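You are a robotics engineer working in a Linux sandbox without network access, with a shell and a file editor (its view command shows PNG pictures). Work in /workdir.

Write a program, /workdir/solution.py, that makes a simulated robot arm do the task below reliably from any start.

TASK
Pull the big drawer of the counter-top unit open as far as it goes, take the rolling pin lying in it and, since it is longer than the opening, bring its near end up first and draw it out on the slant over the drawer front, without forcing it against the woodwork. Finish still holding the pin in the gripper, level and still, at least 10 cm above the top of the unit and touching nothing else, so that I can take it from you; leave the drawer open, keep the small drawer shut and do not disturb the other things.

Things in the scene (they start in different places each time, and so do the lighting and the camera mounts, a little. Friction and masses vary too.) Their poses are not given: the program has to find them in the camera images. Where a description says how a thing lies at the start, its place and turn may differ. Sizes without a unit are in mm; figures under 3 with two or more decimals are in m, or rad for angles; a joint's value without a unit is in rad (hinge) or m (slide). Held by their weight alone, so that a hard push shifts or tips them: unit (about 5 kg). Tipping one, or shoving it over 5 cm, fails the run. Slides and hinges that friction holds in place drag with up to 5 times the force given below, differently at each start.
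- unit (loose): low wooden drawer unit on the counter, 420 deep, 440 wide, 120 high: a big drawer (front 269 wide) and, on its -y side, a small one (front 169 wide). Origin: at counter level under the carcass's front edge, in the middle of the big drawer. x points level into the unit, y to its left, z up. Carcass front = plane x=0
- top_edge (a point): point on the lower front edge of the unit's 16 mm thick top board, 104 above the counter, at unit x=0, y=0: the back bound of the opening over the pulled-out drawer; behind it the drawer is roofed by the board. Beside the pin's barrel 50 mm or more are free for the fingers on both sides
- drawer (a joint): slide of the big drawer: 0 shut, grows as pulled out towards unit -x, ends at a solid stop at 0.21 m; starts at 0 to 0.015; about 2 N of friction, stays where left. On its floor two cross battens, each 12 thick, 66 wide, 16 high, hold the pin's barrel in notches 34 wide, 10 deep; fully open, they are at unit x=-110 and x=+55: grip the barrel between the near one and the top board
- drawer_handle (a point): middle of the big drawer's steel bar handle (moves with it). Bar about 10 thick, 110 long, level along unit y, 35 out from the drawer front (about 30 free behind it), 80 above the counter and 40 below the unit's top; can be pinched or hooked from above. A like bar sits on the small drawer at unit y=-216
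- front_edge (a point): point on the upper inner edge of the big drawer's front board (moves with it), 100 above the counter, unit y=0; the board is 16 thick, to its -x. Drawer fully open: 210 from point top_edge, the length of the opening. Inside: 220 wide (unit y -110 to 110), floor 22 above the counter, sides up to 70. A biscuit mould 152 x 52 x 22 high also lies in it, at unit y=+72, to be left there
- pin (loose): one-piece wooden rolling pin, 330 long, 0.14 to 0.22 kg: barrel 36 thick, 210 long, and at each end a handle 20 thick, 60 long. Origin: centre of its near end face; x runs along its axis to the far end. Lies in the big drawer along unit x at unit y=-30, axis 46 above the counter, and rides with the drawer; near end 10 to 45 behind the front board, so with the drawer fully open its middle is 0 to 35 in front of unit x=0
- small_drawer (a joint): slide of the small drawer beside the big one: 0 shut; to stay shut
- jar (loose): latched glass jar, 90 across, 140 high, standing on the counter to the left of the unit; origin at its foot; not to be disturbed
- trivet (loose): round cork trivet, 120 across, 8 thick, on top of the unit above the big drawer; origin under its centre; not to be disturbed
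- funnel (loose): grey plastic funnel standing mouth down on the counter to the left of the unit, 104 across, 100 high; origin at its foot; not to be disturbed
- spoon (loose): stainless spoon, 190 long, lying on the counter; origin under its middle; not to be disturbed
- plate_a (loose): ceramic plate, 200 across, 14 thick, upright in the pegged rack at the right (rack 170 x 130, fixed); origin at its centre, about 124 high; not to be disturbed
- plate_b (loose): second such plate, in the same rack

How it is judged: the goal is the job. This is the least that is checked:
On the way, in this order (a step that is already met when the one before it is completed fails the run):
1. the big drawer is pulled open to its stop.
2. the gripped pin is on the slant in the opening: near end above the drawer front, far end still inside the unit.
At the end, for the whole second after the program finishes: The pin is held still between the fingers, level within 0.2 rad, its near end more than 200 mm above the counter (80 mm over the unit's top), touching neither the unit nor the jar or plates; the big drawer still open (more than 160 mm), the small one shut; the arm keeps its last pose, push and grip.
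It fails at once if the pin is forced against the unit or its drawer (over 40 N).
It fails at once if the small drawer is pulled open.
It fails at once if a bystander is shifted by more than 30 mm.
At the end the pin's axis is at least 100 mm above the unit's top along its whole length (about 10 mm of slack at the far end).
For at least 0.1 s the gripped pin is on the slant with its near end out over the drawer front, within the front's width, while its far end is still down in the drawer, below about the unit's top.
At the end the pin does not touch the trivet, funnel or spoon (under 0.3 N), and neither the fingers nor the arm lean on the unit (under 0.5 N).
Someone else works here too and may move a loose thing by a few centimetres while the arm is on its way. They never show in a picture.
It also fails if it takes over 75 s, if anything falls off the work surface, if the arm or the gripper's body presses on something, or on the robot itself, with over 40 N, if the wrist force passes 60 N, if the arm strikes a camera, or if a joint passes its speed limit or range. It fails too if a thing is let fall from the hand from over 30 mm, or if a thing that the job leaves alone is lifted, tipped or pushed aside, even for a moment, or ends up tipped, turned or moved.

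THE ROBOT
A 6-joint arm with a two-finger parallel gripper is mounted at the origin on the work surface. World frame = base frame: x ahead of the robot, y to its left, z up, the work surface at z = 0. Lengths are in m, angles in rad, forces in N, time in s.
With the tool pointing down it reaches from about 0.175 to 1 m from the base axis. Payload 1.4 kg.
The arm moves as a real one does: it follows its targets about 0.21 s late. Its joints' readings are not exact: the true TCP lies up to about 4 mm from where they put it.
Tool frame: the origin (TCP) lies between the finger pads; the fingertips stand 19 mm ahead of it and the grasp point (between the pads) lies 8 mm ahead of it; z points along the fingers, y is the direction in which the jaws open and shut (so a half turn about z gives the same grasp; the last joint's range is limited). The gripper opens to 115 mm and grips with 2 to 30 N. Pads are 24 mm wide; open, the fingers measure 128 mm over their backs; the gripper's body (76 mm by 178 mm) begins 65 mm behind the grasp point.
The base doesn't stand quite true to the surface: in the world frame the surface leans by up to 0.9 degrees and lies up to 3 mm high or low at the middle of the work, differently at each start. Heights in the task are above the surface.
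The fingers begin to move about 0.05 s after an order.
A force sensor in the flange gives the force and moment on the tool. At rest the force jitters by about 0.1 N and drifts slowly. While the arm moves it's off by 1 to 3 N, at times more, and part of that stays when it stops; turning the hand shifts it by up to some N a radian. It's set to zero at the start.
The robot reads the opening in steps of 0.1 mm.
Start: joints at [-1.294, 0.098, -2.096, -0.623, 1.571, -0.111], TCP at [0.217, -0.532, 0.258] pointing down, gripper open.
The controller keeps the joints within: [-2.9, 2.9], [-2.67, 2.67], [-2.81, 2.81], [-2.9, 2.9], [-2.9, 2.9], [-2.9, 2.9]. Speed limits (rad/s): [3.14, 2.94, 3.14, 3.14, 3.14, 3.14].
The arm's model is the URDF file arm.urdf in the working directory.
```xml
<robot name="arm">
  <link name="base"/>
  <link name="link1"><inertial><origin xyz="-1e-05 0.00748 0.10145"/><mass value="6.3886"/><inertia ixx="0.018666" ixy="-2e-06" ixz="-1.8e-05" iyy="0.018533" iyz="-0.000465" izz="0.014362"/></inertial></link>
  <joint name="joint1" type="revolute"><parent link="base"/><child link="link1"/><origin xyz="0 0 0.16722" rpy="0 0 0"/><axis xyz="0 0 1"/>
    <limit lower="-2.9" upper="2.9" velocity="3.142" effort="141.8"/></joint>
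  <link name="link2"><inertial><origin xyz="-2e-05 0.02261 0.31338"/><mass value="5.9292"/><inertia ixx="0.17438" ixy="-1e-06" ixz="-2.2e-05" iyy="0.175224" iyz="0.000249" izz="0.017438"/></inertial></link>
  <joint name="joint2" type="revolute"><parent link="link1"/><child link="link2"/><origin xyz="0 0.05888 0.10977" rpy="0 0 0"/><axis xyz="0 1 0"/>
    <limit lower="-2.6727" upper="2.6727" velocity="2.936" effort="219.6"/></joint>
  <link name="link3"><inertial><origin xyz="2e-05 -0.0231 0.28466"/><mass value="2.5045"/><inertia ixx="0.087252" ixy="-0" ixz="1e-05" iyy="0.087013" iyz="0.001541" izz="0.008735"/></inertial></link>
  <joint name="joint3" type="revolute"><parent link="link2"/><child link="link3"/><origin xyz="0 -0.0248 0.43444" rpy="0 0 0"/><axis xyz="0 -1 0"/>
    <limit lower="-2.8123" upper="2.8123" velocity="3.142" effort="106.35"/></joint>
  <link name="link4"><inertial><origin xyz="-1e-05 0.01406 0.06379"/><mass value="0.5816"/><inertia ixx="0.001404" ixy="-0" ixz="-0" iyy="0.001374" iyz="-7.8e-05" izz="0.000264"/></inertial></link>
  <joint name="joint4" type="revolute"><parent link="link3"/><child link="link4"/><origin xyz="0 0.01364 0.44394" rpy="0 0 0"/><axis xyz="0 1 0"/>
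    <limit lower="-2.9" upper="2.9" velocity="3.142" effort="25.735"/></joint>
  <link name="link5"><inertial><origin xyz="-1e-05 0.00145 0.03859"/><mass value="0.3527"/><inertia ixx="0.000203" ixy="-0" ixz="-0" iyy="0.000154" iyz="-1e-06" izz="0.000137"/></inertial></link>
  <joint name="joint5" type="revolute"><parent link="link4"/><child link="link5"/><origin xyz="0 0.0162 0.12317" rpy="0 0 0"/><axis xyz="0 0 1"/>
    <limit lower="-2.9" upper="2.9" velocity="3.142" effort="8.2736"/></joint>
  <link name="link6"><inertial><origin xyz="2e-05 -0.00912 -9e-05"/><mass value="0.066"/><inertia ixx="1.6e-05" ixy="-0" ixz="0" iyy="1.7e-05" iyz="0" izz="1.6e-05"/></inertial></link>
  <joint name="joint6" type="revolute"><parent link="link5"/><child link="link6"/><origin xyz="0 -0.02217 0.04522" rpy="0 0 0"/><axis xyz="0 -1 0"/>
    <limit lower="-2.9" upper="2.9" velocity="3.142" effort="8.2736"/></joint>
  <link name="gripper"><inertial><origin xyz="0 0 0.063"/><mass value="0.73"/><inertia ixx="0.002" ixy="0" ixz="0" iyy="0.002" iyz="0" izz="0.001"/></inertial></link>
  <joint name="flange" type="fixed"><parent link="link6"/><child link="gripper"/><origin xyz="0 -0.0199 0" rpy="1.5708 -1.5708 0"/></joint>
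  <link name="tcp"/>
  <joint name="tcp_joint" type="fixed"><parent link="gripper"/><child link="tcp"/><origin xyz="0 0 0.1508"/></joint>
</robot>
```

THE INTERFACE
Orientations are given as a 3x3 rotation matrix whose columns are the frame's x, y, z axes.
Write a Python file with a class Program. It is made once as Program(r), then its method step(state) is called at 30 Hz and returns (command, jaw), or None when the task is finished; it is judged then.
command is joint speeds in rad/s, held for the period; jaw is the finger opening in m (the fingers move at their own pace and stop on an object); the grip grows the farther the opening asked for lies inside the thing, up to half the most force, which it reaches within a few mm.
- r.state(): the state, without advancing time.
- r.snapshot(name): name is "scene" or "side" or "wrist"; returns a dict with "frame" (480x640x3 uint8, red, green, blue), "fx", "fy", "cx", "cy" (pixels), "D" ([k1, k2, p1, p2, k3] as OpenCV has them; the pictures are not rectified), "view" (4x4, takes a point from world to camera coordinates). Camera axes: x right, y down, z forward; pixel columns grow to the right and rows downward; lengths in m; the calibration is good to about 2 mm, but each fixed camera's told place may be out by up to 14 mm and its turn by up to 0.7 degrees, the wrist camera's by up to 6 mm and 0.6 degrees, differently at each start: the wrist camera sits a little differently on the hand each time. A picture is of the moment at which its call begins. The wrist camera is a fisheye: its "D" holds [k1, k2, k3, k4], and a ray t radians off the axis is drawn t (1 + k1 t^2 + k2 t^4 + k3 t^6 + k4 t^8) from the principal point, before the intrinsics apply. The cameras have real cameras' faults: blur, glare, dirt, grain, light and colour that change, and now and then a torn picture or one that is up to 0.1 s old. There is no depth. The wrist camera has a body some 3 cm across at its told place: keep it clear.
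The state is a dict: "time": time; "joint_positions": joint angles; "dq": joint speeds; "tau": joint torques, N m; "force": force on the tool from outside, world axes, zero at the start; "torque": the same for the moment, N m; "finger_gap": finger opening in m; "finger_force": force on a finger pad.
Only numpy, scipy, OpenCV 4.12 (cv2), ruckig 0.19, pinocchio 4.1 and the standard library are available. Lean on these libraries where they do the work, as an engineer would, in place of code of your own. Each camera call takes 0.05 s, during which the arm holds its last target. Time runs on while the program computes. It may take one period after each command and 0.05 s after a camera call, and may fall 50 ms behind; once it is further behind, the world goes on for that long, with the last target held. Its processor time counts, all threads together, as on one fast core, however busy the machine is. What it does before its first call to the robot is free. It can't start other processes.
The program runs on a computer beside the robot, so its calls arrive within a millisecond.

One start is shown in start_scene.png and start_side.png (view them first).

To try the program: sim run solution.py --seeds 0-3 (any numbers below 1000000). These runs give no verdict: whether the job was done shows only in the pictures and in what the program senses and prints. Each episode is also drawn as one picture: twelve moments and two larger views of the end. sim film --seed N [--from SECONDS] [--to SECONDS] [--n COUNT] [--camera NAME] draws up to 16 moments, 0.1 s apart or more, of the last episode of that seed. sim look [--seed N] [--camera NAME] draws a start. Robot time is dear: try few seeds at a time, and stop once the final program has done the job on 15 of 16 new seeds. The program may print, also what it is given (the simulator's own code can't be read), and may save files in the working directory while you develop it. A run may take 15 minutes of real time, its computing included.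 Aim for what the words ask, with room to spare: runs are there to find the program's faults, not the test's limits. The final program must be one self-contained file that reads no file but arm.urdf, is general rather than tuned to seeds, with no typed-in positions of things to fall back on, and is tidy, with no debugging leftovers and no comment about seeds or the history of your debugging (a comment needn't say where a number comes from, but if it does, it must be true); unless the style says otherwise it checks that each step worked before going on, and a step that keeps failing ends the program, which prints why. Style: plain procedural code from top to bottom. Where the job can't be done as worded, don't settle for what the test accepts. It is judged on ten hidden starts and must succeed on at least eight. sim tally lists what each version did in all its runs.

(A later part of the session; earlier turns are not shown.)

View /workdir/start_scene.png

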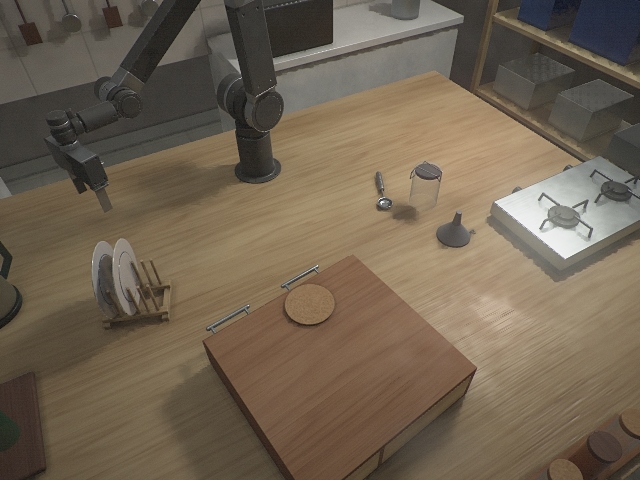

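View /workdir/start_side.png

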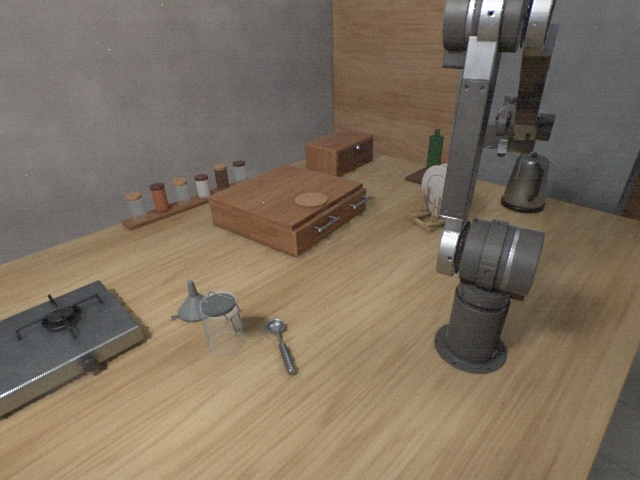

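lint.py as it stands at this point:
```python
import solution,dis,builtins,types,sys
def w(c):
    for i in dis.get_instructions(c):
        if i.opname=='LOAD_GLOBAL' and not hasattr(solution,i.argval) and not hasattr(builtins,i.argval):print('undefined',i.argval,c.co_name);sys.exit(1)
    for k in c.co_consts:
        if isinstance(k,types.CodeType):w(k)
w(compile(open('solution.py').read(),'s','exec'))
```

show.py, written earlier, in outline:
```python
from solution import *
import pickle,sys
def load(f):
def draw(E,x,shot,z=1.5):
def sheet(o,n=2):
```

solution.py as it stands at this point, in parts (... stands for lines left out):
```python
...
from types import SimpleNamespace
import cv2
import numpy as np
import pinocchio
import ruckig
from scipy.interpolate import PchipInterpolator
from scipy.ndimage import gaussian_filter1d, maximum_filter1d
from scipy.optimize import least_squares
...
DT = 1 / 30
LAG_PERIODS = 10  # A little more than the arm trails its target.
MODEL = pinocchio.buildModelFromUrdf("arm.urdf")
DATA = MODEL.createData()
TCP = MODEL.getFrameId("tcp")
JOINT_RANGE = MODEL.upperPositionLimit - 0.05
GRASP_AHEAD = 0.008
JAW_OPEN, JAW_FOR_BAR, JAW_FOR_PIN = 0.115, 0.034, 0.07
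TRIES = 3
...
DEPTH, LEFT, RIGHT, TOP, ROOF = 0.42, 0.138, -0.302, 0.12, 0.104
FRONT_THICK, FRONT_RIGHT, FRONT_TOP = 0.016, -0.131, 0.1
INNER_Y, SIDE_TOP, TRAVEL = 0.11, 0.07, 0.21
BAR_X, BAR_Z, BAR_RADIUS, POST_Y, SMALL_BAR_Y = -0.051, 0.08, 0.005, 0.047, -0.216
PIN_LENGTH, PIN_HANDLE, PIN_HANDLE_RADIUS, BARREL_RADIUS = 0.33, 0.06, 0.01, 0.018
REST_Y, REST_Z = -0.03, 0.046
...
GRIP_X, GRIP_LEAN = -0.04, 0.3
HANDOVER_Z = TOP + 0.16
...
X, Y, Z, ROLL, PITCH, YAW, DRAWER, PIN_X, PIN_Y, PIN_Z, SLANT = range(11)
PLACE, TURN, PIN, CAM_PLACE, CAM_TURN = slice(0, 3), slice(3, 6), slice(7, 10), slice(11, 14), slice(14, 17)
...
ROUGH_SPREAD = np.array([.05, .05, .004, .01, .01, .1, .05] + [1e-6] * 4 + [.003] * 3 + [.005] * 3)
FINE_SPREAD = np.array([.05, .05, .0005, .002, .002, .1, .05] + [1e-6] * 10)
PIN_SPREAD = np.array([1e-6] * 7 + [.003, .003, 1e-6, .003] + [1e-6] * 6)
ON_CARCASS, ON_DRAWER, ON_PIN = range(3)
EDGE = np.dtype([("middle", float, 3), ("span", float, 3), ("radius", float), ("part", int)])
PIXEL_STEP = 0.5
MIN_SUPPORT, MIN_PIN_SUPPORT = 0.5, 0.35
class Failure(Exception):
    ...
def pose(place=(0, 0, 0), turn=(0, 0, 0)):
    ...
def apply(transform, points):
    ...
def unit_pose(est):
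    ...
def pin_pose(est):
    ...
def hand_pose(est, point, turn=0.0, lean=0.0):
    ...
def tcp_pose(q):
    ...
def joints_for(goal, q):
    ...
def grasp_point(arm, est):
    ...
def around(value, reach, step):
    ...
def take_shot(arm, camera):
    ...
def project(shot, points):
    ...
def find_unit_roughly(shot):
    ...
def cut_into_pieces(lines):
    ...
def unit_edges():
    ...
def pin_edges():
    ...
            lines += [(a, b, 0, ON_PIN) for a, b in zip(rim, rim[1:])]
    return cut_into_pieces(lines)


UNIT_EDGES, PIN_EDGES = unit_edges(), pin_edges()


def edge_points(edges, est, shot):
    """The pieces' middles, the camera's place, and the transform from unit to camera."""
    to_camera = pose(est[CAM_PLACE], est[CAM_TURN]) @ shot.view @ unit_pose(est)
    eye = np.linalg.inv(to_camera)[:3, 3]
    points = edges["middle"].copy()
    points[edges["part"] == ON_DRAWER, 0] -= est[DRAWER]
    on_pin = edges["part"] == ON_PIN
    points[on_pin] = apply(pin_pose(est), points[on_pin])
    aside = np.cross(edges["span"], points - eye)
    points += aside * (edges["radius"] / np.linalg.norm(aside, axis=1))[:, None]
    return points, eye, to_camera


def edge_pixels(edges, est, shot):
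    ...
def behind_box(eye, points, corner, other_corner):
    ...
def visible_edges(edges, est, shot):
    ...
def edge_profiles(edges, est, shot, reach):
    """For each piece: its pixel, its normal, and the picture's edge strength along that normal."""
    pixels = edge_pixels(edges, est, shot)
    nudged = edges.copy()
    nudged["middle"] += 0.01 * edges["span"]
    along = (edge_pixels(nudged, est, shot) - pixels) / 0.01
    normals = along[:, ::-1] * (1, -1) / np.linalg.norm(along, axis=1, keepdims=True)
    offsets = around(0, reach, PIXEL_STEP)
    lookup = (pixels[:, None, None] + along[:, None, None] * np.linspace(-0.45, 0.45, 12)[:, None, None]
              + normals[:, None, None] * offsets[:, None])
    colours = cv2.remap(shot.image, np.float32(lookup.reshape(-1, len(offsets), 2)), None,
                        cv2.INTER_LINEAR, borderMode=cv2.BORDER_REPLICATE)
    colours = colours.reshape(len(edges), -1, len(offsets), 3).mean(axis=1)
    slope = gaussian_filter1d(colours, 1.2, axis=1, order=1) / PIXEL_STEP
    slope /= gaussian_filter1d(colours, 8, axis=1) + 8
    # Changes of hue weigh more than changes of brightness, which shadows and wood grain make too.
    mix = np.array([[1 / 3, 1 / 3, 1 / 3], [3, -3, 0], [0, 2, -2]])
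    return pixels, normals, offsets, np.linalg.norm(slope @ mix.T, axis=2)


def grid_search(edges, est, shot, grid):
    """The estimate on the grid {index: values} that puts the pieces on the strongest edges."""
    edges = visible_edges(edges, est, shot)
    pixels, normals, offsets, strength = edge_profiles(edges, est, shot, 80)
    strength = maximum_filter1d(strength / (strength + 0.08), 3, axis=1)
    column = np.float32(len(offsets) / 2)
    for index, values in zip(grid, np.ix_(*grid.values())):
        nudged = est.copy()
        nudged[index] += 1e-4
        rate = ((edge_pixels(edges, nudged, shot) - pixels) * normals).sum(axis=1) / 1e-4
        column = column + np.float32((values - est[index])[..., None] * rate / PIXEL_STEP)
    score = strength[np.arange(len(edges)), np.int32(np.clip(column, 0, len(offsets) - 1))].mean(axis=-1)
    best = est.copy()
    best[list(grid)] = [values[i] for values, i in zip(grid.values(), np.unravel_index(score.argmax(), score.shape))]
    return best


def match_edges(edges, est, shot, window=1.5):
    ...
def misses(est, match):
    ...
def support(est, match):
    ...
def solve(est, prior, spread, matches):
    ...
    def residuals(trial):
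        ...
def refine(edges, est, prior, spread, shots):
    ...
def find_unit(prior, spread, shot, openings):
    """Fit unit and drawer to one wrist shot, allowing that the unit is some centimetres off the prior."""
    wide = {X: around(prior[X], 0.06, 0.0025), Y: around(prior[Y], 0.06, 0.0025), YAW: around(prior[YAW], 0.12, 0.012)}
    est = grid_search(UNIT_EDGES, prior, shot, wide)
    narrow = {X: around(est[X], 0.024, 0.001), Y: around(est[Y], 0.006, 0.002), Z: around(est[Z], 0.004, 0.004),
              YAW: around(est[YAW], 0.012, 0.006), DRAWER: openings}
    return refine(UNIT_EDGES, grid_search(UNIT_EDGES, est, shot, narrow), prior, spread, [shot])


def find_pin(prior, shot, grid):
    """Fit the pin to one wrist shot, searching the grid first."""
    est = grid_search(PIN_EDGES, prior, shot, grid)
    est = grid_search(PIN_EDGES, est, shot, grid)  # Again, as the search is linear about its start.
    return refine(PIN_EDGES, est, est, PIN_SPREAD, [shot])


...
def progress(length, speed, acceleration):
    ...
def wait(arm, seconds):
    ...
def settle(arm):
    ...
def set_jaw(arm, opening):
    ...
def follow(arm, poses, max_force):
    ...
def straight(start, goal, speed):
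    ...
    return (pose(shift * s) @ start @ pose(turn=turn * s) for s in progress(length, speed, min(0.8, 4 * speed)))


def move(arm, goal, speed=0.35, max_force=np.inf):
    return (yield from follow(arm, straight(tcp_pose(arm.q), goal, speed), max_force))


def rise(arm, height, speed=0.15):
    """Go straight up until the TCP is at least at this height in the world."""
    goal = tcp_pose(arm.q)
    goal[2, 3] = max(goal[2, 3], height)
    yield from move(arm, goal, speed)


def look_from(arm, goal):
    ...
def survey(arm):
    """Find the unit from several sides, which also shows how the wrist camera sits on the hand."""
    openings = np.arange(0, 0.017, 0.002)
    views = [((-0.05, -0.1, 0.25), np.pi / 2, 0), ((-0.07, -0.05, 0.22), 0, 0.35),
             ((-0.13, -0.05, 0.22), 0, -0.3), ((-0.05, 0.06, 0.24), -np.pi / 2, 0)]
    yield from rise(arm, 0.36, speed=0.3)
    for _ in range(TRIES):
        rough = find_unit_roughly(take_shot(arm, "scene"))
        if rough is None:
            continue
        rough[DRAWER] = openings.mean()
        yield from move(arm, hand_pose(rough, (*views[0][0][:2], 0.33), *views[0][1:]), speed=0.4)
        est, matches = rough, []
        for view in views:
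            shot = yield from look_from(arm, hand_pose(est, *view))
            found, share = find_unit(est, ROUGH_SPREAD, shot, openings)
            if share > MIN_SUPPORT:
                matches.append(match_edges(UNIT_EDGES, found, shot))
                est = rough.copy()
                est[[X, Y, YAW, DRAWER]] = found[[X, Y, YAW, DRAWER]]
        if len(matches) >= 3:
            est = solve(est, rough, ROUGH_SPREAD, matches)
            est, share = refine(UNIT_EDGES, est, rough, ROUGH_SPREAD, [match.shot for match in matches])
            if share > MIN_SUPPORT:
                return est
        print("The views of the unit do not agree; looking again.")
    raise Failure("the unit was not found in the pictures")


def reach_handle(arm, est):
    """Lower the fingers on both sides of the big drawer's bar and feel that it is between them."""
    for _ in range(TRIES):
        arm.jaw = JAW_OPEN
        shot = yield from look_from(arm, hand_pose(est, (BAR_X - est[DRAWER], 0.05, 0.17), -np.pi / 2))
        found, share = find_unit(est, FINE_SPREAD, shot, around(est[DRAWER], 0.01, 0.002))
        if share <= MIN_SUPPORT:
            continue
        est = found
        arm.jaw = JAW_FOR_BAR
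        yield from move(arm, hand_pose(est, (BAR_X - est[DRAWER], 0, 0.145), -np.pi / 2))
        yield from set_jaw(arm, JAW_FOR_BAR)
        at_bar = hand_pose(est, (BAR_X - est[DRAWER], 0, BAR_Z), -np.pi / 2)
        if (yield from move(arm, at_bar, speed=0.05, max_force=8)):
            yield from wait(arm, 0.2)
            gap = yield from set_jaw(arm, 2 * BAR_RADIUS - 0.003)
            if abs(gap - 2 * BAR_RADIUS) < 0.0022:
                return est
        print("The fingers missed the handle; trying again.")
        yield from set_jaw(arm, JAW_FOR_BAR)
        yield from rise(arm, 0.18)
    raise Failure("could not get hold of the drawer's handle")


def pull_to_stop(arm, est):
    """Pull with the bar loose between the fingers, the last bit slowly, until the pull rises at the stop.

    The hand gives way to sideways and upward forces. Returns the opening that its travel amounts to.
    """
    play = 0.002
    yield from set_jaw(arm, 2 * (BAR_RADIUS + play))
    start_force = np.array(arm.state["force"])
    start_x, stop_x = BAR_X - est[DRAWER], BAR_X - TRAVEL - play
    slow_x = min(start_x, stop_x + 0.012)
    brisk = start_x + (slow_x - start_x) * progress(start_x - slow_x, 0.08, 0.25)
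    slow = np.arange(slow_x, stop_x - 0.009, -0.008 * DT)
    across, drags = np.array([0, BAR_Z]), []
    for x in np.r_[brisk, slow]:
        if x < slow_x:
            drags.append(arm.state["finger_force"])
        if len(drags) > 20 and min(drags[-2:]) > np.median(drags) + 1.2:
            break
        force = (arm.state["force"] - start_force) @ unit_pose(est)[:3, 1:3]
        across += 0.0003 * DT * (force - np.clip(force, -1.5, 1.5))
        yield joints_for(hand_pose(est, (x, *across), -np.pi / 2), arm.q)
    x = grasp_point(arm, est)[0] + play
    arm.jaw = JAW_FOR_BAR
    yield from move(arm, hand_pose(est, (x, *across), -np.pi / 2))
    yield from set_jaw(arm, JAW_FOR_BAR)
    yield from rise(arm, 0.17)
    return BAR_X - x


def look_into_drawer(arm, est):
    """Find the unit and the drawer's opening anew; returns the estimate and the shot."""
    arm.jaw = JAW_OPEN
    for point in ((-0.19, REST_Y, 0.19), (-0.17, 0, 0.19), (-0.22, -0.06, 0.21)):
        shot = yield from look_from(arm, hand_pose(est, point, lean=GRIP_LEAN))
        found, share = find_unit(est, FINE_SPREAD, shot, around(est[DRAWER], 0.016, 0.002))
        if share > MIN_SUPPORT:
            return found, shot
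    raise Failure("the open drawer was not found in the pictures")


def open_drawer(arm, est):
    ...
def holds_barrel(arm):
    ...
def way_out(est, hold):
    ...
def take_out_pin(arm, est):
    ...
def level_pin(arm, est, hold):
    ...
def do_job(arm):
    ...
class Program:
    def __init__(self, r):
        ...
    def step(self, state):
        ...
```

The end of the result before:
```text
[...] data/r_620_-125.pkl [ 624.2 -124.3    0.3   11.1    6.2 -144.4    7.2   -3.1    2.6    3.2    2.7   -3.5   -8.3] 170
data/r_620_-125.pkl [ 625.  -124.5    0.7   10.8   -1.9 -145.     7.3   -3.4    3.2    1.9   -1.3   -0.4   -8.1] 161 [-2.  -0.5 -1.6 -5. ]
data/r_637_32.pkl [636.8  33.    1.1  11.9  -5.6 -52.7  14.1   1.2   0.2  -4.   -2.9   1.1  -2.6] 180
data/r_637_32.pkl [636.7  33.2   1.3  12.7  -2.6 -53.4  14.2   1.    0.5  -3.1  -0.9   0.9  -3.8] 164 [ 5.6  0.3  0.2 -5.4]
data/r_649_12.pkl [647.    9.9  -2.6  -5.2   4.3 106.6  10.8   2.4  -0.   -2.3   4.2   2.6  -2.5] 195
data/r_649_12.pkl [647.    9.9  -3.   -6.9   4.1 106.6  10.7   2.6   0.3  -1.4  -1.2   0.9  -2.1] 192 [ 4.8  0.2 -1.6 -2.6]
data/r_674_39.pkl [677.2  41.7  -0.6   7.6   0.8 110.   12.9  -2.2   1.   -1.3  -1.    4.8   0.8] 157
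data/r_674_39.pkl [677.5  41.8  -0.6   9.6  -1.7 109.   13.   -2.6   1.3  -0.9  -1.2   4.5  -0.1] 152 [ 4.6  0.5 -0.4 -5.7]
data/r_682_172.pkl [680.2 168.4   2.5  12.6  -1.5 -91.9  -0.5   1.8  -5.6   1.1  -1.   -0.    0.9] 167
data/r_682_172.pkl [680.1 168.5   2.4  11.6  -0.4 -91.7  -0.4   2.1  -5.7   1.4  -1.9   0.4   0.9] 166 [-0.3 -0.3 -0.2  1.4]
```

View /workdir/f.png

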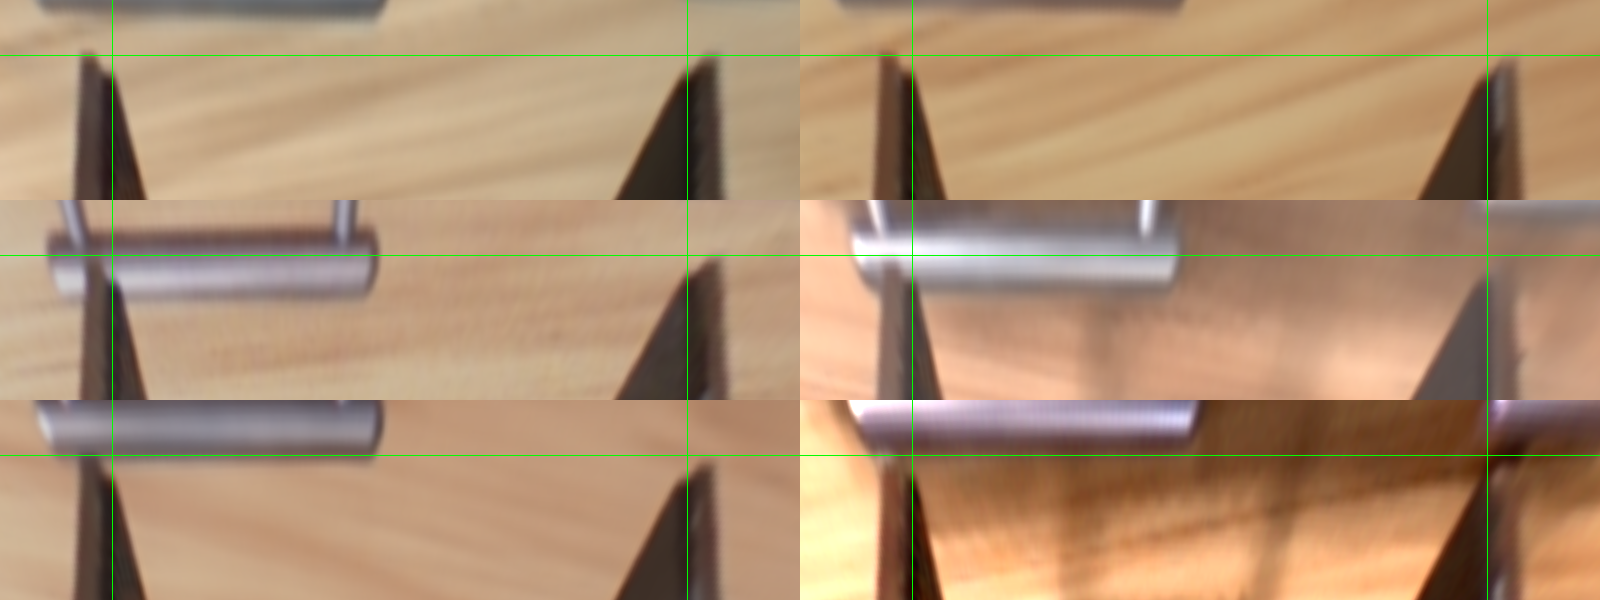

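```bash
cd /workdir; cat > ed.py <<'E'
s=open('solution.py').read()
def rep(a,b):
    global s
    assert s.count(a)==1,a
    s=s.replace(a,b)
rep('''def rise(arm''','''def swing(arm, goal):
    """Move in joint space, to the solution that faces the goal with the last joint least wound up."""
    start = arm.q
    change = joints_for(goal, np.r_[np.arctan2(goal[1, 3], goal[0, 3]), start[1:5], 0]) - start
    for share in progress(np.abs(change).max(), 1.2, 2.0):
        yield start + share * change


def rise(arm''')
rep('''        yield from move(arm, hand_pose(rough, (*views[0][0][:2], 0.33), *views[0][1:]), speed=0.4)
''','''        yield from swing(arm, pose((0, 0, 0.07)) @ hand_pose(rough, *views[0]))
''')
rep('''    for _ in range(TRIES):
        arm.jaw = JAW_OPEN
''','''    spread = FINE_SPREAD.copy()
    spread[DRAWER] = 0.0005  # From straight above, the opening is seen less well than it is known.
    for _ in range(TRIES):
        arm.jaw = JAW_OPEN
''')
rep("find_unit(est, FINE_SPREAD, shot, around(est[DRAWER], 0.01, 0.002))","find_unit(est, spread, shot, est[[DRAWER]])")
rep('''        if x < slow_x:
            drags.append(arm.state["finger_force"])
        if len(drags) > 20 and min(drags[-2:]) > np.median(drags) + 1.2:
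            break
        force = (arm.state["force"] - start_force) @ unit_pose(est)[:3, 1:3]
        across += 0.0003 * DT * (force - np.clip(force, -1.5, 1.5))
''','''        force = (arm.state["force"] - start_force) @ unit_pose(est)[:3, :3]
        if arm.state["finger_force"] > 0.2:
            drags.append(arm.state["finger_force"])
        at_stop = x < slow_x and len(drags) > 8 and min(drags[-2:]) > np.median(drags) + 1.2
        if at_stop or np.linalg.norm(force) > 25:
            break
        across += 0.0003 * DT * (force - np.clip(force, -1.5, 1.5))[1:]
''')
rep("stop_x + 0.012)","stop_x + 0.016)")
rep('''    views = [((-0.05''','''    # Each view is the grasp point, the hand's turn and its lean.
    views = [((-0.05''')
open('solution.py','w').write(s)
E
python3 ed.py; cat > inj.py <<'E'

_fu=find_unit;CNT=[0];_t2=take_shot;SH=[0];_fp=find_pin;PC=[0]
def take_shot(arm,c):
    s=_t2(arm,c);SH[0]+=1
    if SH[0]==2:s.view=s.view@pose((0.01,0.02,0))
    return s
def find_unit(*a):
    e,s=_fu(*a);CNT[0]+=1
    if CNT[0]==9:e[X]+=0.024
    return e,s
def find_pin(*a):
    e,s=_fp(*a);PC[0]+=1
    if PC[0]==1:e[PIN_X]+=0.028
    return e,s
E
mv data/r_* old; python3 lint.py && cat solution.py dbg_tail.py inj.py > fault.py && sim run fault.py --seeds 10
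cat > df.py <<'E'
from show import *
o=[]
for f in sys.argv[1:]:
    L=load(f);a,b=[cv2.cvtColor(L['shots'][i].image,cv2.COLOR_RGB2GRAY) for i in(0,-2)]
    a*=130/np.median(a);b*=130/np.median(b);o.append(np.uint8(np.clip(np.dstack([b,b,a]),0,255))[120:,50:600])
sheet(o,3 if len(o)%3==0 else 2 if len(o)<5 else 4)
E
python3 df.py old/r_6[0-4]* old/r_6[7-8]*
```

View /workdir/m.png

```text
seed 10: ran (70.18 s, 2.07 s of it while the program computed)
  peaks (forces smoothed over 0.04 s; joint_speed as a share of its limit): {'wrist_N': 21.94, 'joint_speed': 0.61}
  printed:
      4.8 find_unit [ 601.3 -145.5   -0.6    1.5    4.5 -141.3   -1.1] 0.89
      7.2 find_unit [ 623.3 -120.7   -1.2   10.1    7.9 -136.2   -0.5] 0.90
      9.0 find_unit [ 622.7 -119.3   -1.    11.4  -11.8 -140.1    7.5] 0.79
     11.3 find_unit [ 628.2 -122.9   -0.6    2.6    1.  -138.     5.7] 0.75
     11.3 refine [ 623.9 -124.5    0.8    7.3   10.5 -146.3    7.2   -1.9    2.4    3.8    2.8   -6.3  -11.5] 0.05
    The views of the unit do not agree; looking again.
     16.8 find_unit [ 610.8 -125.9   -0.2    2.6    5.9 -140.7   -1.2] 0.83
     19.1 find_unit [ 623.5 -120.5   -1.4   10.5    5.6 -137.    -0.3] 0.77
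     20.9 find_unit [ 622.7 -119.3   -0.9   11.1  -12.7 -140.1    7.5] 0.79
     23.2 find_unit [ 628.2 -122.9   -0.6    2.9    1.3 -137.7    5.7] 0.75
     23.2 refine [ 624.2 -124.4    0.6   10.3    7.  -144.3    7.4   -3.1    2.3    3.2    1.8   -3.7   -8.3] 0.71
     25.0 find_unit [ 624.6 -125.2    0.7    9.9    7.2 -143.8    7.9] 0.90
    The fingers missed the handle; trying again.
     30.8 find_unit [ 619.8 -124.2    0.6    9.5    7.1 -144.     7.6] 0.78
     34.3 reach_handle done  gap 10.6 ff 15.0
     40.8 pull_to_stop done 0.20488177352507725 gap 34.0 ff 0.0
     42.9 find_unit [ 623.7 -124.1    0.4    8.3    7.6 -142.8  209.9] 0.92
     44.0 find_unit [ 623.9 -124.1    0.2    7.3    7.7 -143.1  210. ] 0.92
     44.0 find_pin [-21.5 -30.3  46.   -0. ] 0.94
    The pin was missed, or caught on something; letting go and trying again.
     55.0 find_unit [ 622.9 -124.2    0.1    6.7    7.9 -142.   210.1] 0.94
     55.0 find_pin [-20.1 -29.5  46.   -0. ] 1.00
     67.4 take_out_pin done  gap 35.6 ff 15.0
     67.8 find_pin [-177.1  -29.7  280.1   -3.7] 1.00
     67.8 level_pin done  gap 35.6 ff 15.0
    Done: the pin is held level above the open drawer.
    data/r_601_-145.pkl
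seed 10 drawn, picture: /workdir/pics/film_16_10.png
1 run
```

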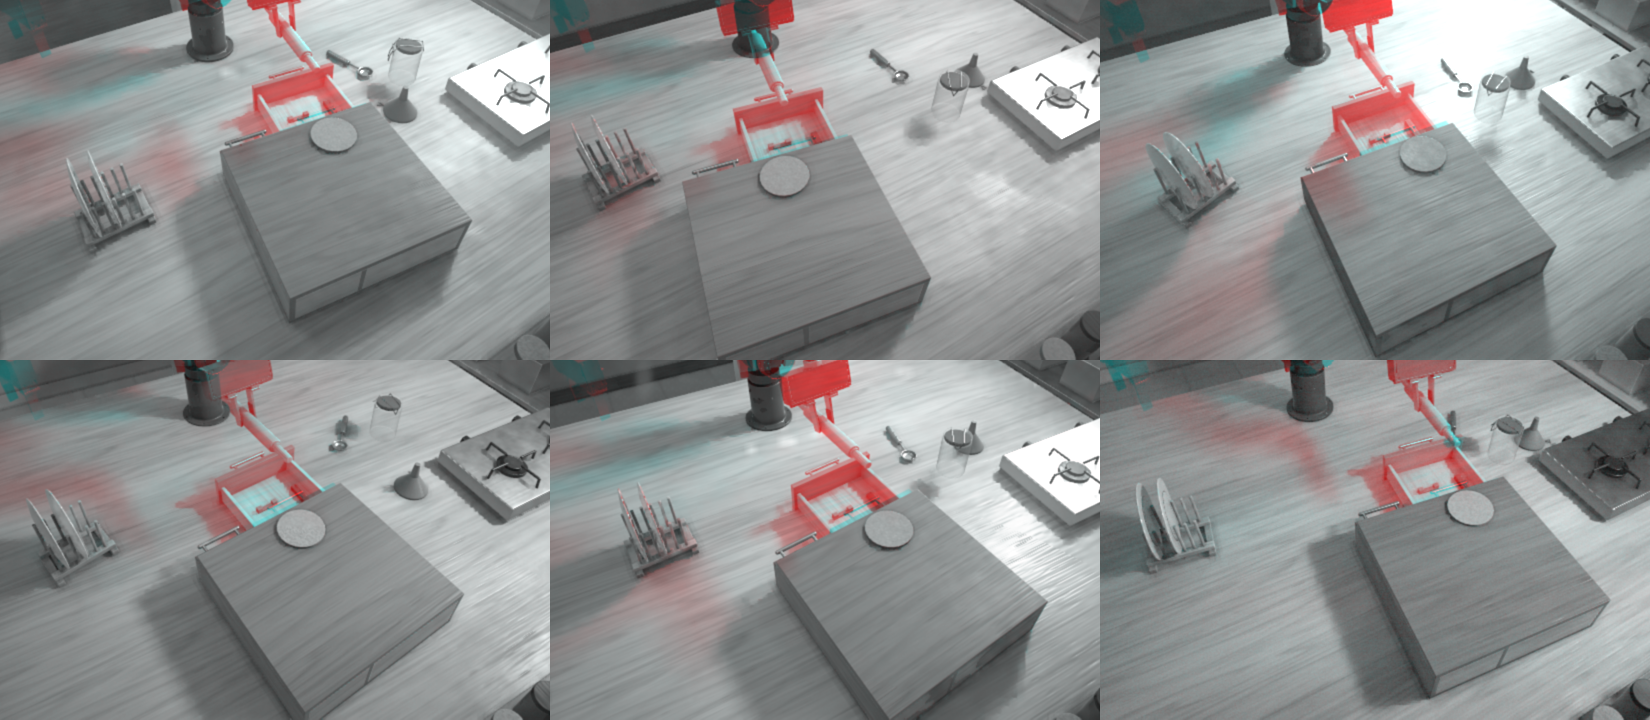

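```bash
cd /workdir; python3 -c "
from show import *
L=load('data/r_601_-145.pkl');F=[f for f in L['fits'] if f[0]=='find_unit']
sheet([draw(UNIT_EDGES,F[k][2],L['shots'][F[k][1]],2.5)[:900,400:1250] for k in (4,5,8,9)])"
```

View /workdir/m.png

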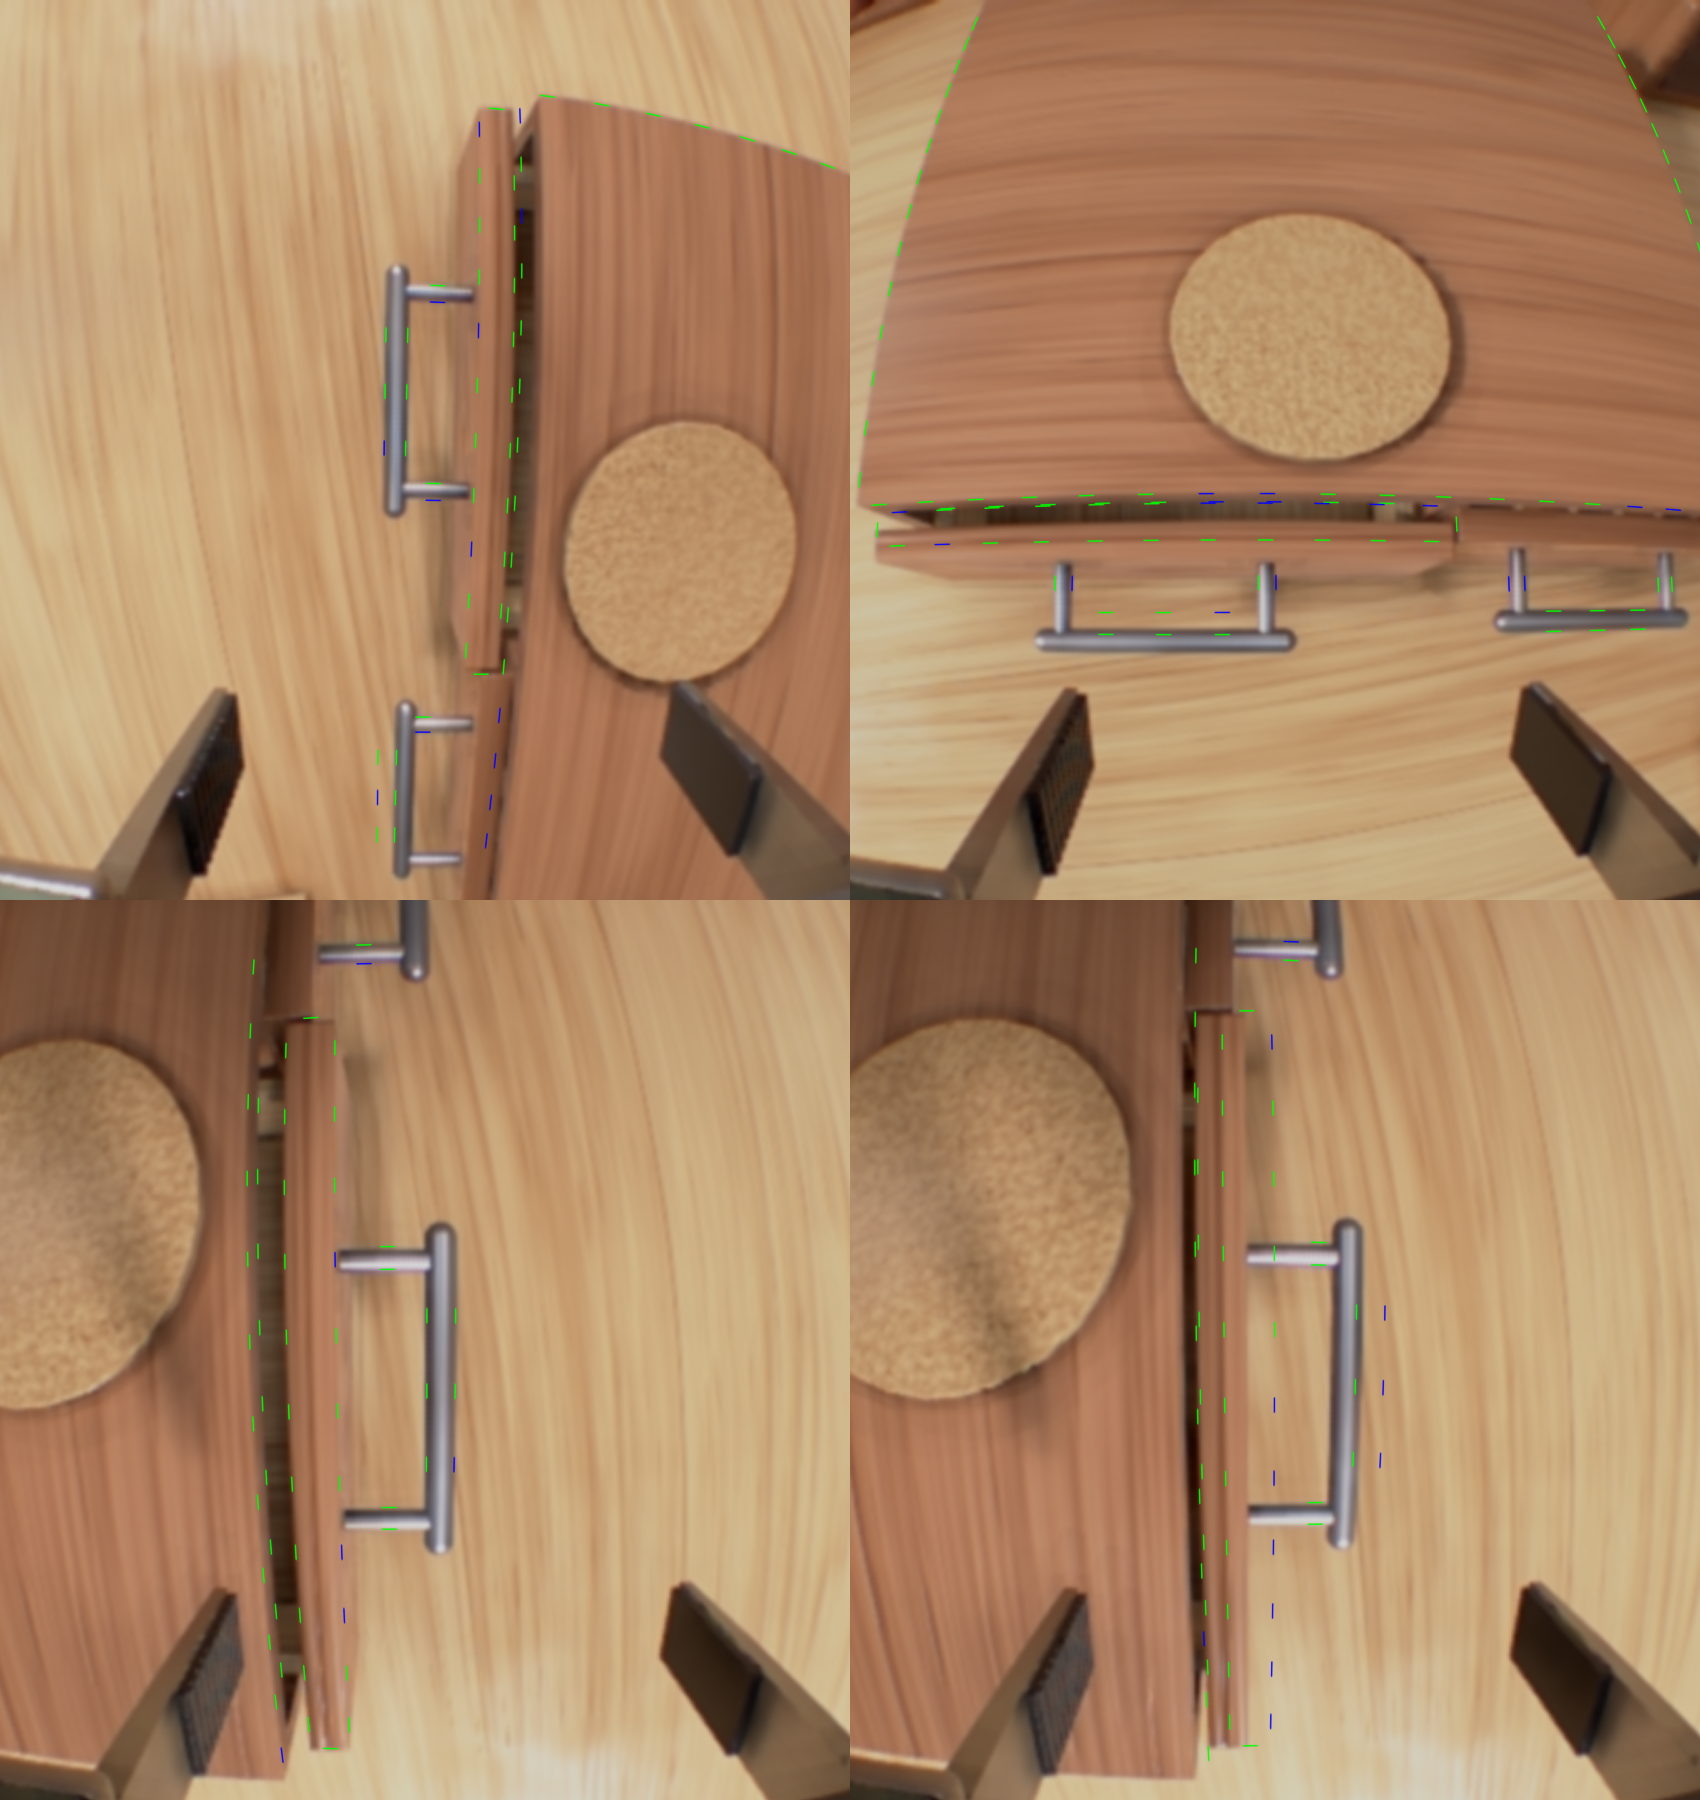

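```bash
cd /workdir; cat > ev.py <<'E'
from show import *
import glob
rng=np.random.default_rng(0);bad=n=0;sh=[]
for f in sorted(glob.glob('old/r_*')+glob.glob('data/r_*')):
    if '651_114' in f or '601_-145' in f:continue
    L=load(f);R=[a for a in L['fits'] if a[0]=='refine'][-1];x=R[2]
    for i in range(R[1]-3,R[1]+4):
        t=x.copy();fine=i>R[1];op=i>R[1]+1
        if op:t[DRAWER]=.21
        sp=FINE_SPREAD if fine else ROUGH_SPREAD
        for k in range(3):
            p=t.copy();p[[X,Y,YAW]]+=rng.uniform(-1,1,3)*(.04,.04,.06)
            if not fine:p[2:5]=0;p[11:]=0;p[DRAWER]=.008
            e,s=find_unit(p,sp,L['shots'][i],around(.21,.016,.002) if op else np.arange(0,.017,.002))
            E=visible_edges(UNIT_EDGES,t,L['shots'][i]);d=np.percentile(np.linalg.norm(edge_pixels(E,e,L['shots'][i])-edge_pixels(E,t,L['shots'][i]),axis=1),85)
            n+=1
            if d>3.5 or s<=.55:bad+=1;print(f,i,'%.1f px %.2f'%(d,s),(e-t)[:7]*1000,(p-t)[[X,Y,YAW]]*1000)
print(bad,n)
E
python3 ev.py | tail -1; cat > ed.py <<'E'
s=open('solution.py').read()
def rep(a,b):
    global s
    assert s.count(a)==1,a
    s=s.replace(a,b)
rep('''    return pixels, normals, offsets, np.linalg.norm(slope @ mix.T, axis=2)
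''','''    strength = np.linalg.norm(slope @ mix.T, axis=2)
    # A handle's outline counts only where the picture turns from grey inside it to brown outside.
    axes = edges.copy()
    axes["radius"] = 0
    outward = np.sign(((pixels - edge_pixels(axes, est, shot)) * normals).sum(axis=1, keepdims=True))
    browning = np.maximum(outward * (slope @ (2, 0, -2)), 0)
    return pixels, normals, offsets, np.where(is_steel(edges)[:, None], browning, strength)
''')
rep('''def edge_points(''','''def is_steel(edges):
    return (edges["radius"] != 0) & (edges["part"] != ON_PIN)


def edge_points(''')
rep('''    strength = maximum_filter1d(strength / (strength + 0.08), 3, axis=1)
''','''    votes = np.where(is_steel(edges)[:, None], 6 * strength / (strength + 0.3), strength / (strength + 0.08))
    votes = maximum_filter1d(votes, 3, axis=1)
''')
rep("    score = strength[np","    score = votes[np")
rep('''    spread = FINE_SPREAD.copy()
    spread[DRAWER] = 0.0005  # From straight above, the opening is seen less well than it is known.
''','')
rep("find_unit(est, spread, shot, est[[DRAWER]])","find_unit(est, FINE_SPREAD, shot, around(est[DRAWER], 0.016, 0.002))")
rep("(BAR_X - est[DRAWER], 0.05, 0.17)","(BAR_X - est[DRAWER], 0, 0.2)")
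rep("Y: around(est[Y], 0.006, 0.002)","Y: around(est[Y], 0.01, 0.002)")
open('solution.py','w').write(s)
E
python3 ed.py; python3 ev.py
```

```text
11 126
old/r_601_86.pkl 5 6.4 px 0.76 [-5.  -0.5  0.  -0.5  0.7 -0.8 -5.1] [-1.1 31.2 52.1]
old/r_620_-125.pkl 3 109.7 px 0.25 [-14.4 -87.8  -3.8  -9.8 -17.4   5.    0.3] [ 34.6 -30.8  27.5]
old/r_620_-125.pkl 5 10.1 px 0.76 [-8.   0.6 -0.  -0.3  0.4 -0.  -8. ] [ 25.8  -1.6 -32.1]
old/r_620_-125.pkl 5 10.1 px 0.76 [-8.   0.6 -0.  -0.3  0.3  0.  -8. ] [ 24.2  33.9 -28.1]
old/r_637_32.pkl 3 13.3 px 0.57 [-9.4  0.3  2.  -5.8  4.  56.4 -9.5] [ -7.5  32.8 -54.8]
old/r_637_32.pkl 3 87.7 px 0.08 [-13.2 -72.7  -0.5 -10.9   6.4  65.9 -12.5] [25.8 -6.8 39.6]
old/r_649_12.pkl 5 17.1 px 0.74 [-12.9  -2.2   0.1   0.1  -0.   -3.8 -12.9] [ 10.7  -0.3 -40.4]
old/r_649_12.pkl 5 17.1 px 0.74 [-12.9  -2.2   0.1   0.1  -0.   -3.7 -12.9] [ 13.9 -14.6  25.3]
old/r_649_12.pkl 5 17.1 px 0.74 [-12.8  -2.2   0.1   0.1  -0.1  -4.  -12.9] [-3.2  0.6 34.8]
old/r_674_39.pkl 3 28.6 px 0.08 [-2.4 24.  -1.  -5.  -9.1  1.7  0.4] [16.3 25.7 57.8]
old/r_674_39.pkl 3 37.6 px 0.08 [  3.9 -30.4  -1.3  -4.9  -8.7   1.6   0.6] [27.5 -6.1 57.6]
old/r_674_39.pkl 5 19.0 px 0.63 [-14.4  -1.5   0.   -0.1  -0.1  -6.3 -15.2] [ -6.1   6.9 -45.3]
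old/r_682_172.pkl 3 23.5 px 0.08 [  2.5 -22.4  -2.1  -1.1 -14.3   0.8   0.4] [-38.1 -26.9  46. ]
13 126
```

```bash
cd /workdir; cat > ed.py <<'E'
s=open('solution.py').read()
a=s.index("    wide = {X");b=s.index("def find_pin")
s=s[:a]+'''    est = prior
    for reach in (0.06, 0.045):
        est = grid_search(UNIT_EDGES, est, shot, {
            X: around(est[X], reach, 0.0025), Y: around(prior[Y], 0.06, 0.0025), YAW: around(prior[YAW], 0.12, 0.012)})
    est = grid_search(UNIT_EDGES, est, shot, {
        X: around(est[X], 0.02, 0.001), Y: around(est[Y], 0.01, 0.002), Z: around(est[Z], 0.004, 0.004),
        YAW: around(est[YAW], 0.016, 0.008), DRAWER: np.unique(np.clip(openings, 0, TRAVEL))})
    return refine(UNIT_EDGES, est, prior, spread, [shot])


'''+s[b:]
s=s.replace("  # Again, as the search is linear about its start.","")
s=s.replace('''    est = grid_search(PIN_EDGES, prior, shot, grid)
    est = grid_search(PIN_EDGES, est, shot, grid)
''','''    est = prior
    for _ in range(2):
        est = grid_search(PIN_EDGES, est, shot, grid)
''')
s=s.replace('''that puts the pieces on the strongest edges."""''','''that puts the pieces on the strongest edges.

    The projection is taken as linear about `est`, so a search that goes far is worth repeating.
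    """''')
open('solution.py','w').write(s)
E
python3 ed.py; python3 ev.py; mv data/r_* old; python3 lint.py && cat solution.py dbg_tail.py > dbg.py && sim run dbg.py --seeds 10-15
```

```text
old/r_620_-125.pkl 5 10.1 px 0.82 [-8.   0.6 -0.  -0.3  0.4  0.2 -7.8] [ 24.2  33.9 -28.1]
old/r_637_32.pkl 3 14.4 px 0.59 [-10.1   0.2   1.9  -5.   -0.4  54.1  -9.7] [ -7.5  32.8 -54.8]
old/r_649_12.pkl 5 17.1 px 0.74 [-12.9  -2.2   0.1   0.1  -0.   -3.8 -12.9] [ 10.7  -0.3 -40.4]
old/r_649_12.pkl 5 17.1 px 0.74 [-12.8  -2.2   0.1   0.1  -0.1  -4.  -12.9] [ 13.9 -14.6  25.3]
old/r_649_12.pkl 5 17.1 px 0.74 [-12.9  -2.2   0.1   0.1  -0.   -3.7 -12.9] [-3.2  0.6 34.8]
old/r_674_39.pkl 5 19.0 px 0.63 [-14.4  -1.5   0.   -0.   -0.1  -6.3 -15.2] [ -6.1   6.9 -45.3]
6 126
seed 10: ran (41.88 s, 1.48 s of it while the program computed)
  peaks (forces smoothed over 0.04 s; joint_speed as a share of its limit): {'wrist_N': 12.13, 'joint_speed': 0.61}
  printed:
      4.8 find_unit [ 619.8 -125.4   -2.1    6.7    9.4 -141.5    7.5] 0.83
      7.2 find_unit [ 622.4 -120.4   -1.4   11.4    5.6 -138.     6.7] 0.70
      9.1 find_unit [ 623.  -118.9   -1.3    8.9  -16.1 -139.9    7.6] 0.71
     11.4 find_unit [ 628.4 -122.4   -1.1    0.5    0.2 -138.2    5.9] 0.75
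     11.4 refine [ 623.6 -124.1    0.5    9.5    8.5 -145.4    7.    -3.1    2.2    2.8    0.7   -3.8   -7.2] 0.70
     13.1 find_unit [ 623.8 -124.9    0.5    9.1    8.5 -144.8    7.3] 0.70
     16.7 reach_handle done  gap 10.6 ff 15.0
     23.7 pull_to_stop done 0.2091128548874172 gap 34.0 ff 0.0
     25.8 find_unit [ 623.7 -124.     0.2    8.     8.6 -141.4  209.8] 0.86
     26.7 find_unit [ 623.8 -123.9   -0.1    7.     8.7 -141.5  210. ] 0.86
     26.7 find_pin [-21.5 -30.2  46.   -0. ] 1.00
     39.1 take_out_pin done  gap 35.8 ff 15.0
     39.5 find_pin [-176.1  -30.2  280.1    9.1] 1.00
     39.5 level_pin done  gap 35.8 ff 15.0
    Done: the pin is held level above the open drawer.
    data/r_619_-125.pkl
seed 11: ran (21.79 s, 1.04 s of it while the program computed)
  peaks (forces smoothed over 0.04 s; joint_speed as a share of its limit): {'wrist_N': 5.44, 'joint_speed': 0.62}
  printed:
      5.0 find_unit [ 565.2  -87.6   -1.2   -4.    -9.1 -188.4    2. ] 0.87
      7.4 find_unit [ 559.5  -86.2   -2.4   -3.9   -2.4 -191.7    2.8] 0.81
      9.2 find_unit [ 559.3  -85.    -1.4   -3.6  -14.8 -186.4    2.8] 0.64
     11.6 find_unit [ 560.9  -78.3   -1.6    0.4    4.5 -187.7    3.3] 0.77
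     11.6 refine [ 563.5  -83.2   -1.1   -0.2   -4.3 -190.9    2.6    0.7    2.9    2.5   -2.1    8.6   -0.2] 0.69
     13.2 find_unit [ 563.7  -83.5   -1.    -0.5   -4.5 -191.8    2.5] 0.69
     16.8 reach_handle done  gap 10.6 ff 15.0
    Stopped: the arm cannot reach [ 0.3 -0.   0.1].
    data/r_565_-87.pkl
seed 12: ran (41.4 s, 1.37 s of it while the program computed)
  peaks (forces smoothed over 0.04 s; joint_speed as a share of its limit): {'wrist_N': 9.83, 'joint_speed': 0.6}
  printed:
      4.5 find_unit [ 583.6  185.5    4.    -1.5    1.5 -130.3    4.6] 0.95
      6.9 find_unit [ 586.   183.8    4.3    2.1   -4.  -128.     5.1] 0.97
      8.8 find_unit [ 588.8  183.5    3.3    3.2    0.3 -133.4    5.5] 0.79
     11.1 find_unit [ 586.7  180.5    3.8   -3.4  -14.6 -133.7    5.9] 0.98
     11.1 refine [ 585.8  182.6    2.5   -0.9   -7.7 -133.5    5.2    0.9   -1.8   -4.5   -1.9   -6.3   -4.2] 0.79
     12.8 find_unit [ 585.4  182.3    2.2   -1.6   -6.2 -134.1    5.2] 0.86
     16.4 reach_handle done  gap 10.6 ff 15.0
     23.3 pull_to_stop done 0.2093798846517193 gap 34.0 ff 0.0
     25.4 find_unit [ 585.6  182.6    1.5   -2.3   -7.4 -131.9  209.5] 0.94
     26.2 find_unit [ 585.8  182.5    1.1   -3.1   -8.5 -132.   209.9] 0.94
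     26.2 find_pin [-23.3 -29.7  46.    0.4] 1.00
     38.6 take_out_pin done  gap 35.6 ff 15.0
     39.0 find_pin [-176.5  -29.2  280.    -9.1] 0.92
     39.0 level_pin done  gap 35.6 ff 15.0
    Done: the pin is held level above the open drawer.
    data/r_583_185.pkl
seed 13: ran (42.03 s, 1.52 s of it while the program computed)
  peaks (forces smoothed over 0.04 s; joint_speed as a share of its limit): {'wrist_N': 12.85, 'joint_speed': 0.6}
  printed:
      4.7 find_unit [686.8  14.3   2.8   5.1   2.3 -97.2   0.5] 0.82
      7.1 find_unit [683.3   9.    2.3   1.9   4.8 -99.1   0.6] 0.75
      9.0 find_unit [685.6   8.8   2.8   6.5 -10.6 -97.1  -0.1] 0.71
     11.3 find_unit [679.4  11.8   1.2   3.5   5.9 -98.4   2.4] 0.86
     11.3 refine [ 682.5   13.3    0.9   11.1    7.4 -100.4    0.     2.2   -0.    -3.3    2.3    5.2   -1.3] 0.70
     13.0 find_unit [ 682.6   12.8    1.1   10.8    6.  -100.     2.1] 0.64
     16.6 reach_handle done  gap 10.6 ff 15.0
     23.8 pull_to_stop done 0.20964295935630872 gap 34.0 ff 0.0
     25.9 find_unit [681.3  13.1   0.6  10.6   6.5 -95.3 208.7] 0.91
     26.8 find_unit [681.4  13.2   0.3  10.1   6.9 -95.7 208.7] 0.90
     26.8 find_pin [-17.7 -30.   46.   -0.3] 0.88
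     39.2 take_out_pin done  gap 35.6 ff 15.0
     39.6 find_pin [-177.4  -30.4  280.1    5.4] 1.00
     39.6 level_pin done  gap 35.6 ff 15.0
    Done: the pin is held level above the open drawer.
    data/r_686_14.pkl
seed 14: ran (42.02 s, 1.48 s of it while the program computed)
  peaks (forces smoothed over 0.04 s; joint_speed as a share of its limit): {'wrist_N': 13.29, 'joint_speed': 0.59}
  printed:
      5.0 find_unit [ 645.9 -132.3    2.6   -3.8   -2.6  142.6    9.2] 0.90
      7.4 find_unit [ 643.6 -132.1    2.3   -0.6   -4.9  143.2    9.6] 0.88
      9.3 find_unit [ 644.9 -132.1    3.2    5.2  -13.6  142.4    9.5] 0.71
     11.7 find_unit [ 644.2 -130.3    2.9    1.1   -9.7  140.5    9.1] 0.91
     11.7 refine [ 645.9 -131.4    3.2    0.3   -8.   140.5    9.3    1.8    1.6   -0.9   -0.4   -2.8   -2.8] 0.79
     13.3 find_unit [ 645.9 -131.7    3.2   -0.1   -8.4  141.1    9.3] 0.86
     17.0 reach_handle done  gap 10.6 ff 15.0
     23.8 pull_to_stop done 0.209315893836727 gap 34.0 ff 0.0
     25.9 find_unit [ 646.1 -131.3    3.    -0.4   -8.2  142.3  209.8] 0.92
     26.9 find_unit [ 646.2 -131.1    2.7   -0.8   -8.1  142.1  210. ] 0.94
     26.9 find_pin [-14.8 -30.4  46.    0.1] 0.88
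     39.2 take_out_pin done  gap 35.8 ff 15.0
     39.6 find_pin [-176.3  -30.6  280.2   14.1] 0.88
     39.6 level_pin done  gap 35.8 ff 15.0
    Done: the pin is held level above the open drawer.
    data/r_645_-132.pkl
seed 15: ran (42.13 s, 1.53 s of it while the program computed)
  peaks (forces smoothed over 0.04 s; joint_speed as a share of its limit): {'wrist_N': 11.42, 'joint_speed': 0.61}
  printed:
      4.5 find_unit [ 585.5  127.     2.5    7.2    6.3 -181.4    8.1] 0.95
      7.0 find_unit [ 591.8  132.3    2.3   13.2    7.3 -182.     8.2] 0.93
      8.9 find_unit [ 595.4  131.5    1.5   11.9   -7.1 -187.4    8.9] 0.93
     11.3 find_unit [ 598.3  125.5    1.9   11.5   -6.2 -184.7    8.7] 0.85
     11.3 refine [ 592.2  127.1    0.3   14.6   -0.4 -185.9    8.4   -4.3   -1.6   -3.9   -8.1   -4.7   -4. ] 0.85
     13.0 find_unit [ 592.4  126.6    0.3   14.5   -1.3 -186.9    8.3] 0.97
     16.7 reach_handle done  gap 10.6 ff 15.0
     23.9 pull_to_stop done 0.20983025514221892 gap 34.0 ff 0.0
     26.0 find_unit [ 591.6  127.    -0.2   14.4   -0.8 -184.1  209.2] 0.97
     26.9 find_unit [ 591.7  127.    -0.4   14.1   -0.5 -184.3  209.4] 0.97
     26.9 find_pin [-20.1 -30.1  46.   -0.3] 0.69
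     39.3 take_out_pin done  gap 35.6 ff 15.0
     39.7 find_pin [-176.3  -29.9  280.     0.1] 0.92
     39.7 level_pin done  gap 35.6 ff 15.0
    Done: the pin is held level above the open drawer.
    data/r_585_126.pkl
seed 10 drawn, picture: /workdir/pics/film_22_10.png
seed 11 drawn, picture: /workdir/pics/film_22_11.png
seed 12 drawn, picture: /workdir/pics/film_22_12.png
seed 13 drawn, picture: /workdir/pics/film_22_13.png
seed 14 drawn, picture: /workdir/pics/film_22_14.png
seed 15 drawn, picture: /workdir/pics/film_22_15.png
6 run
```

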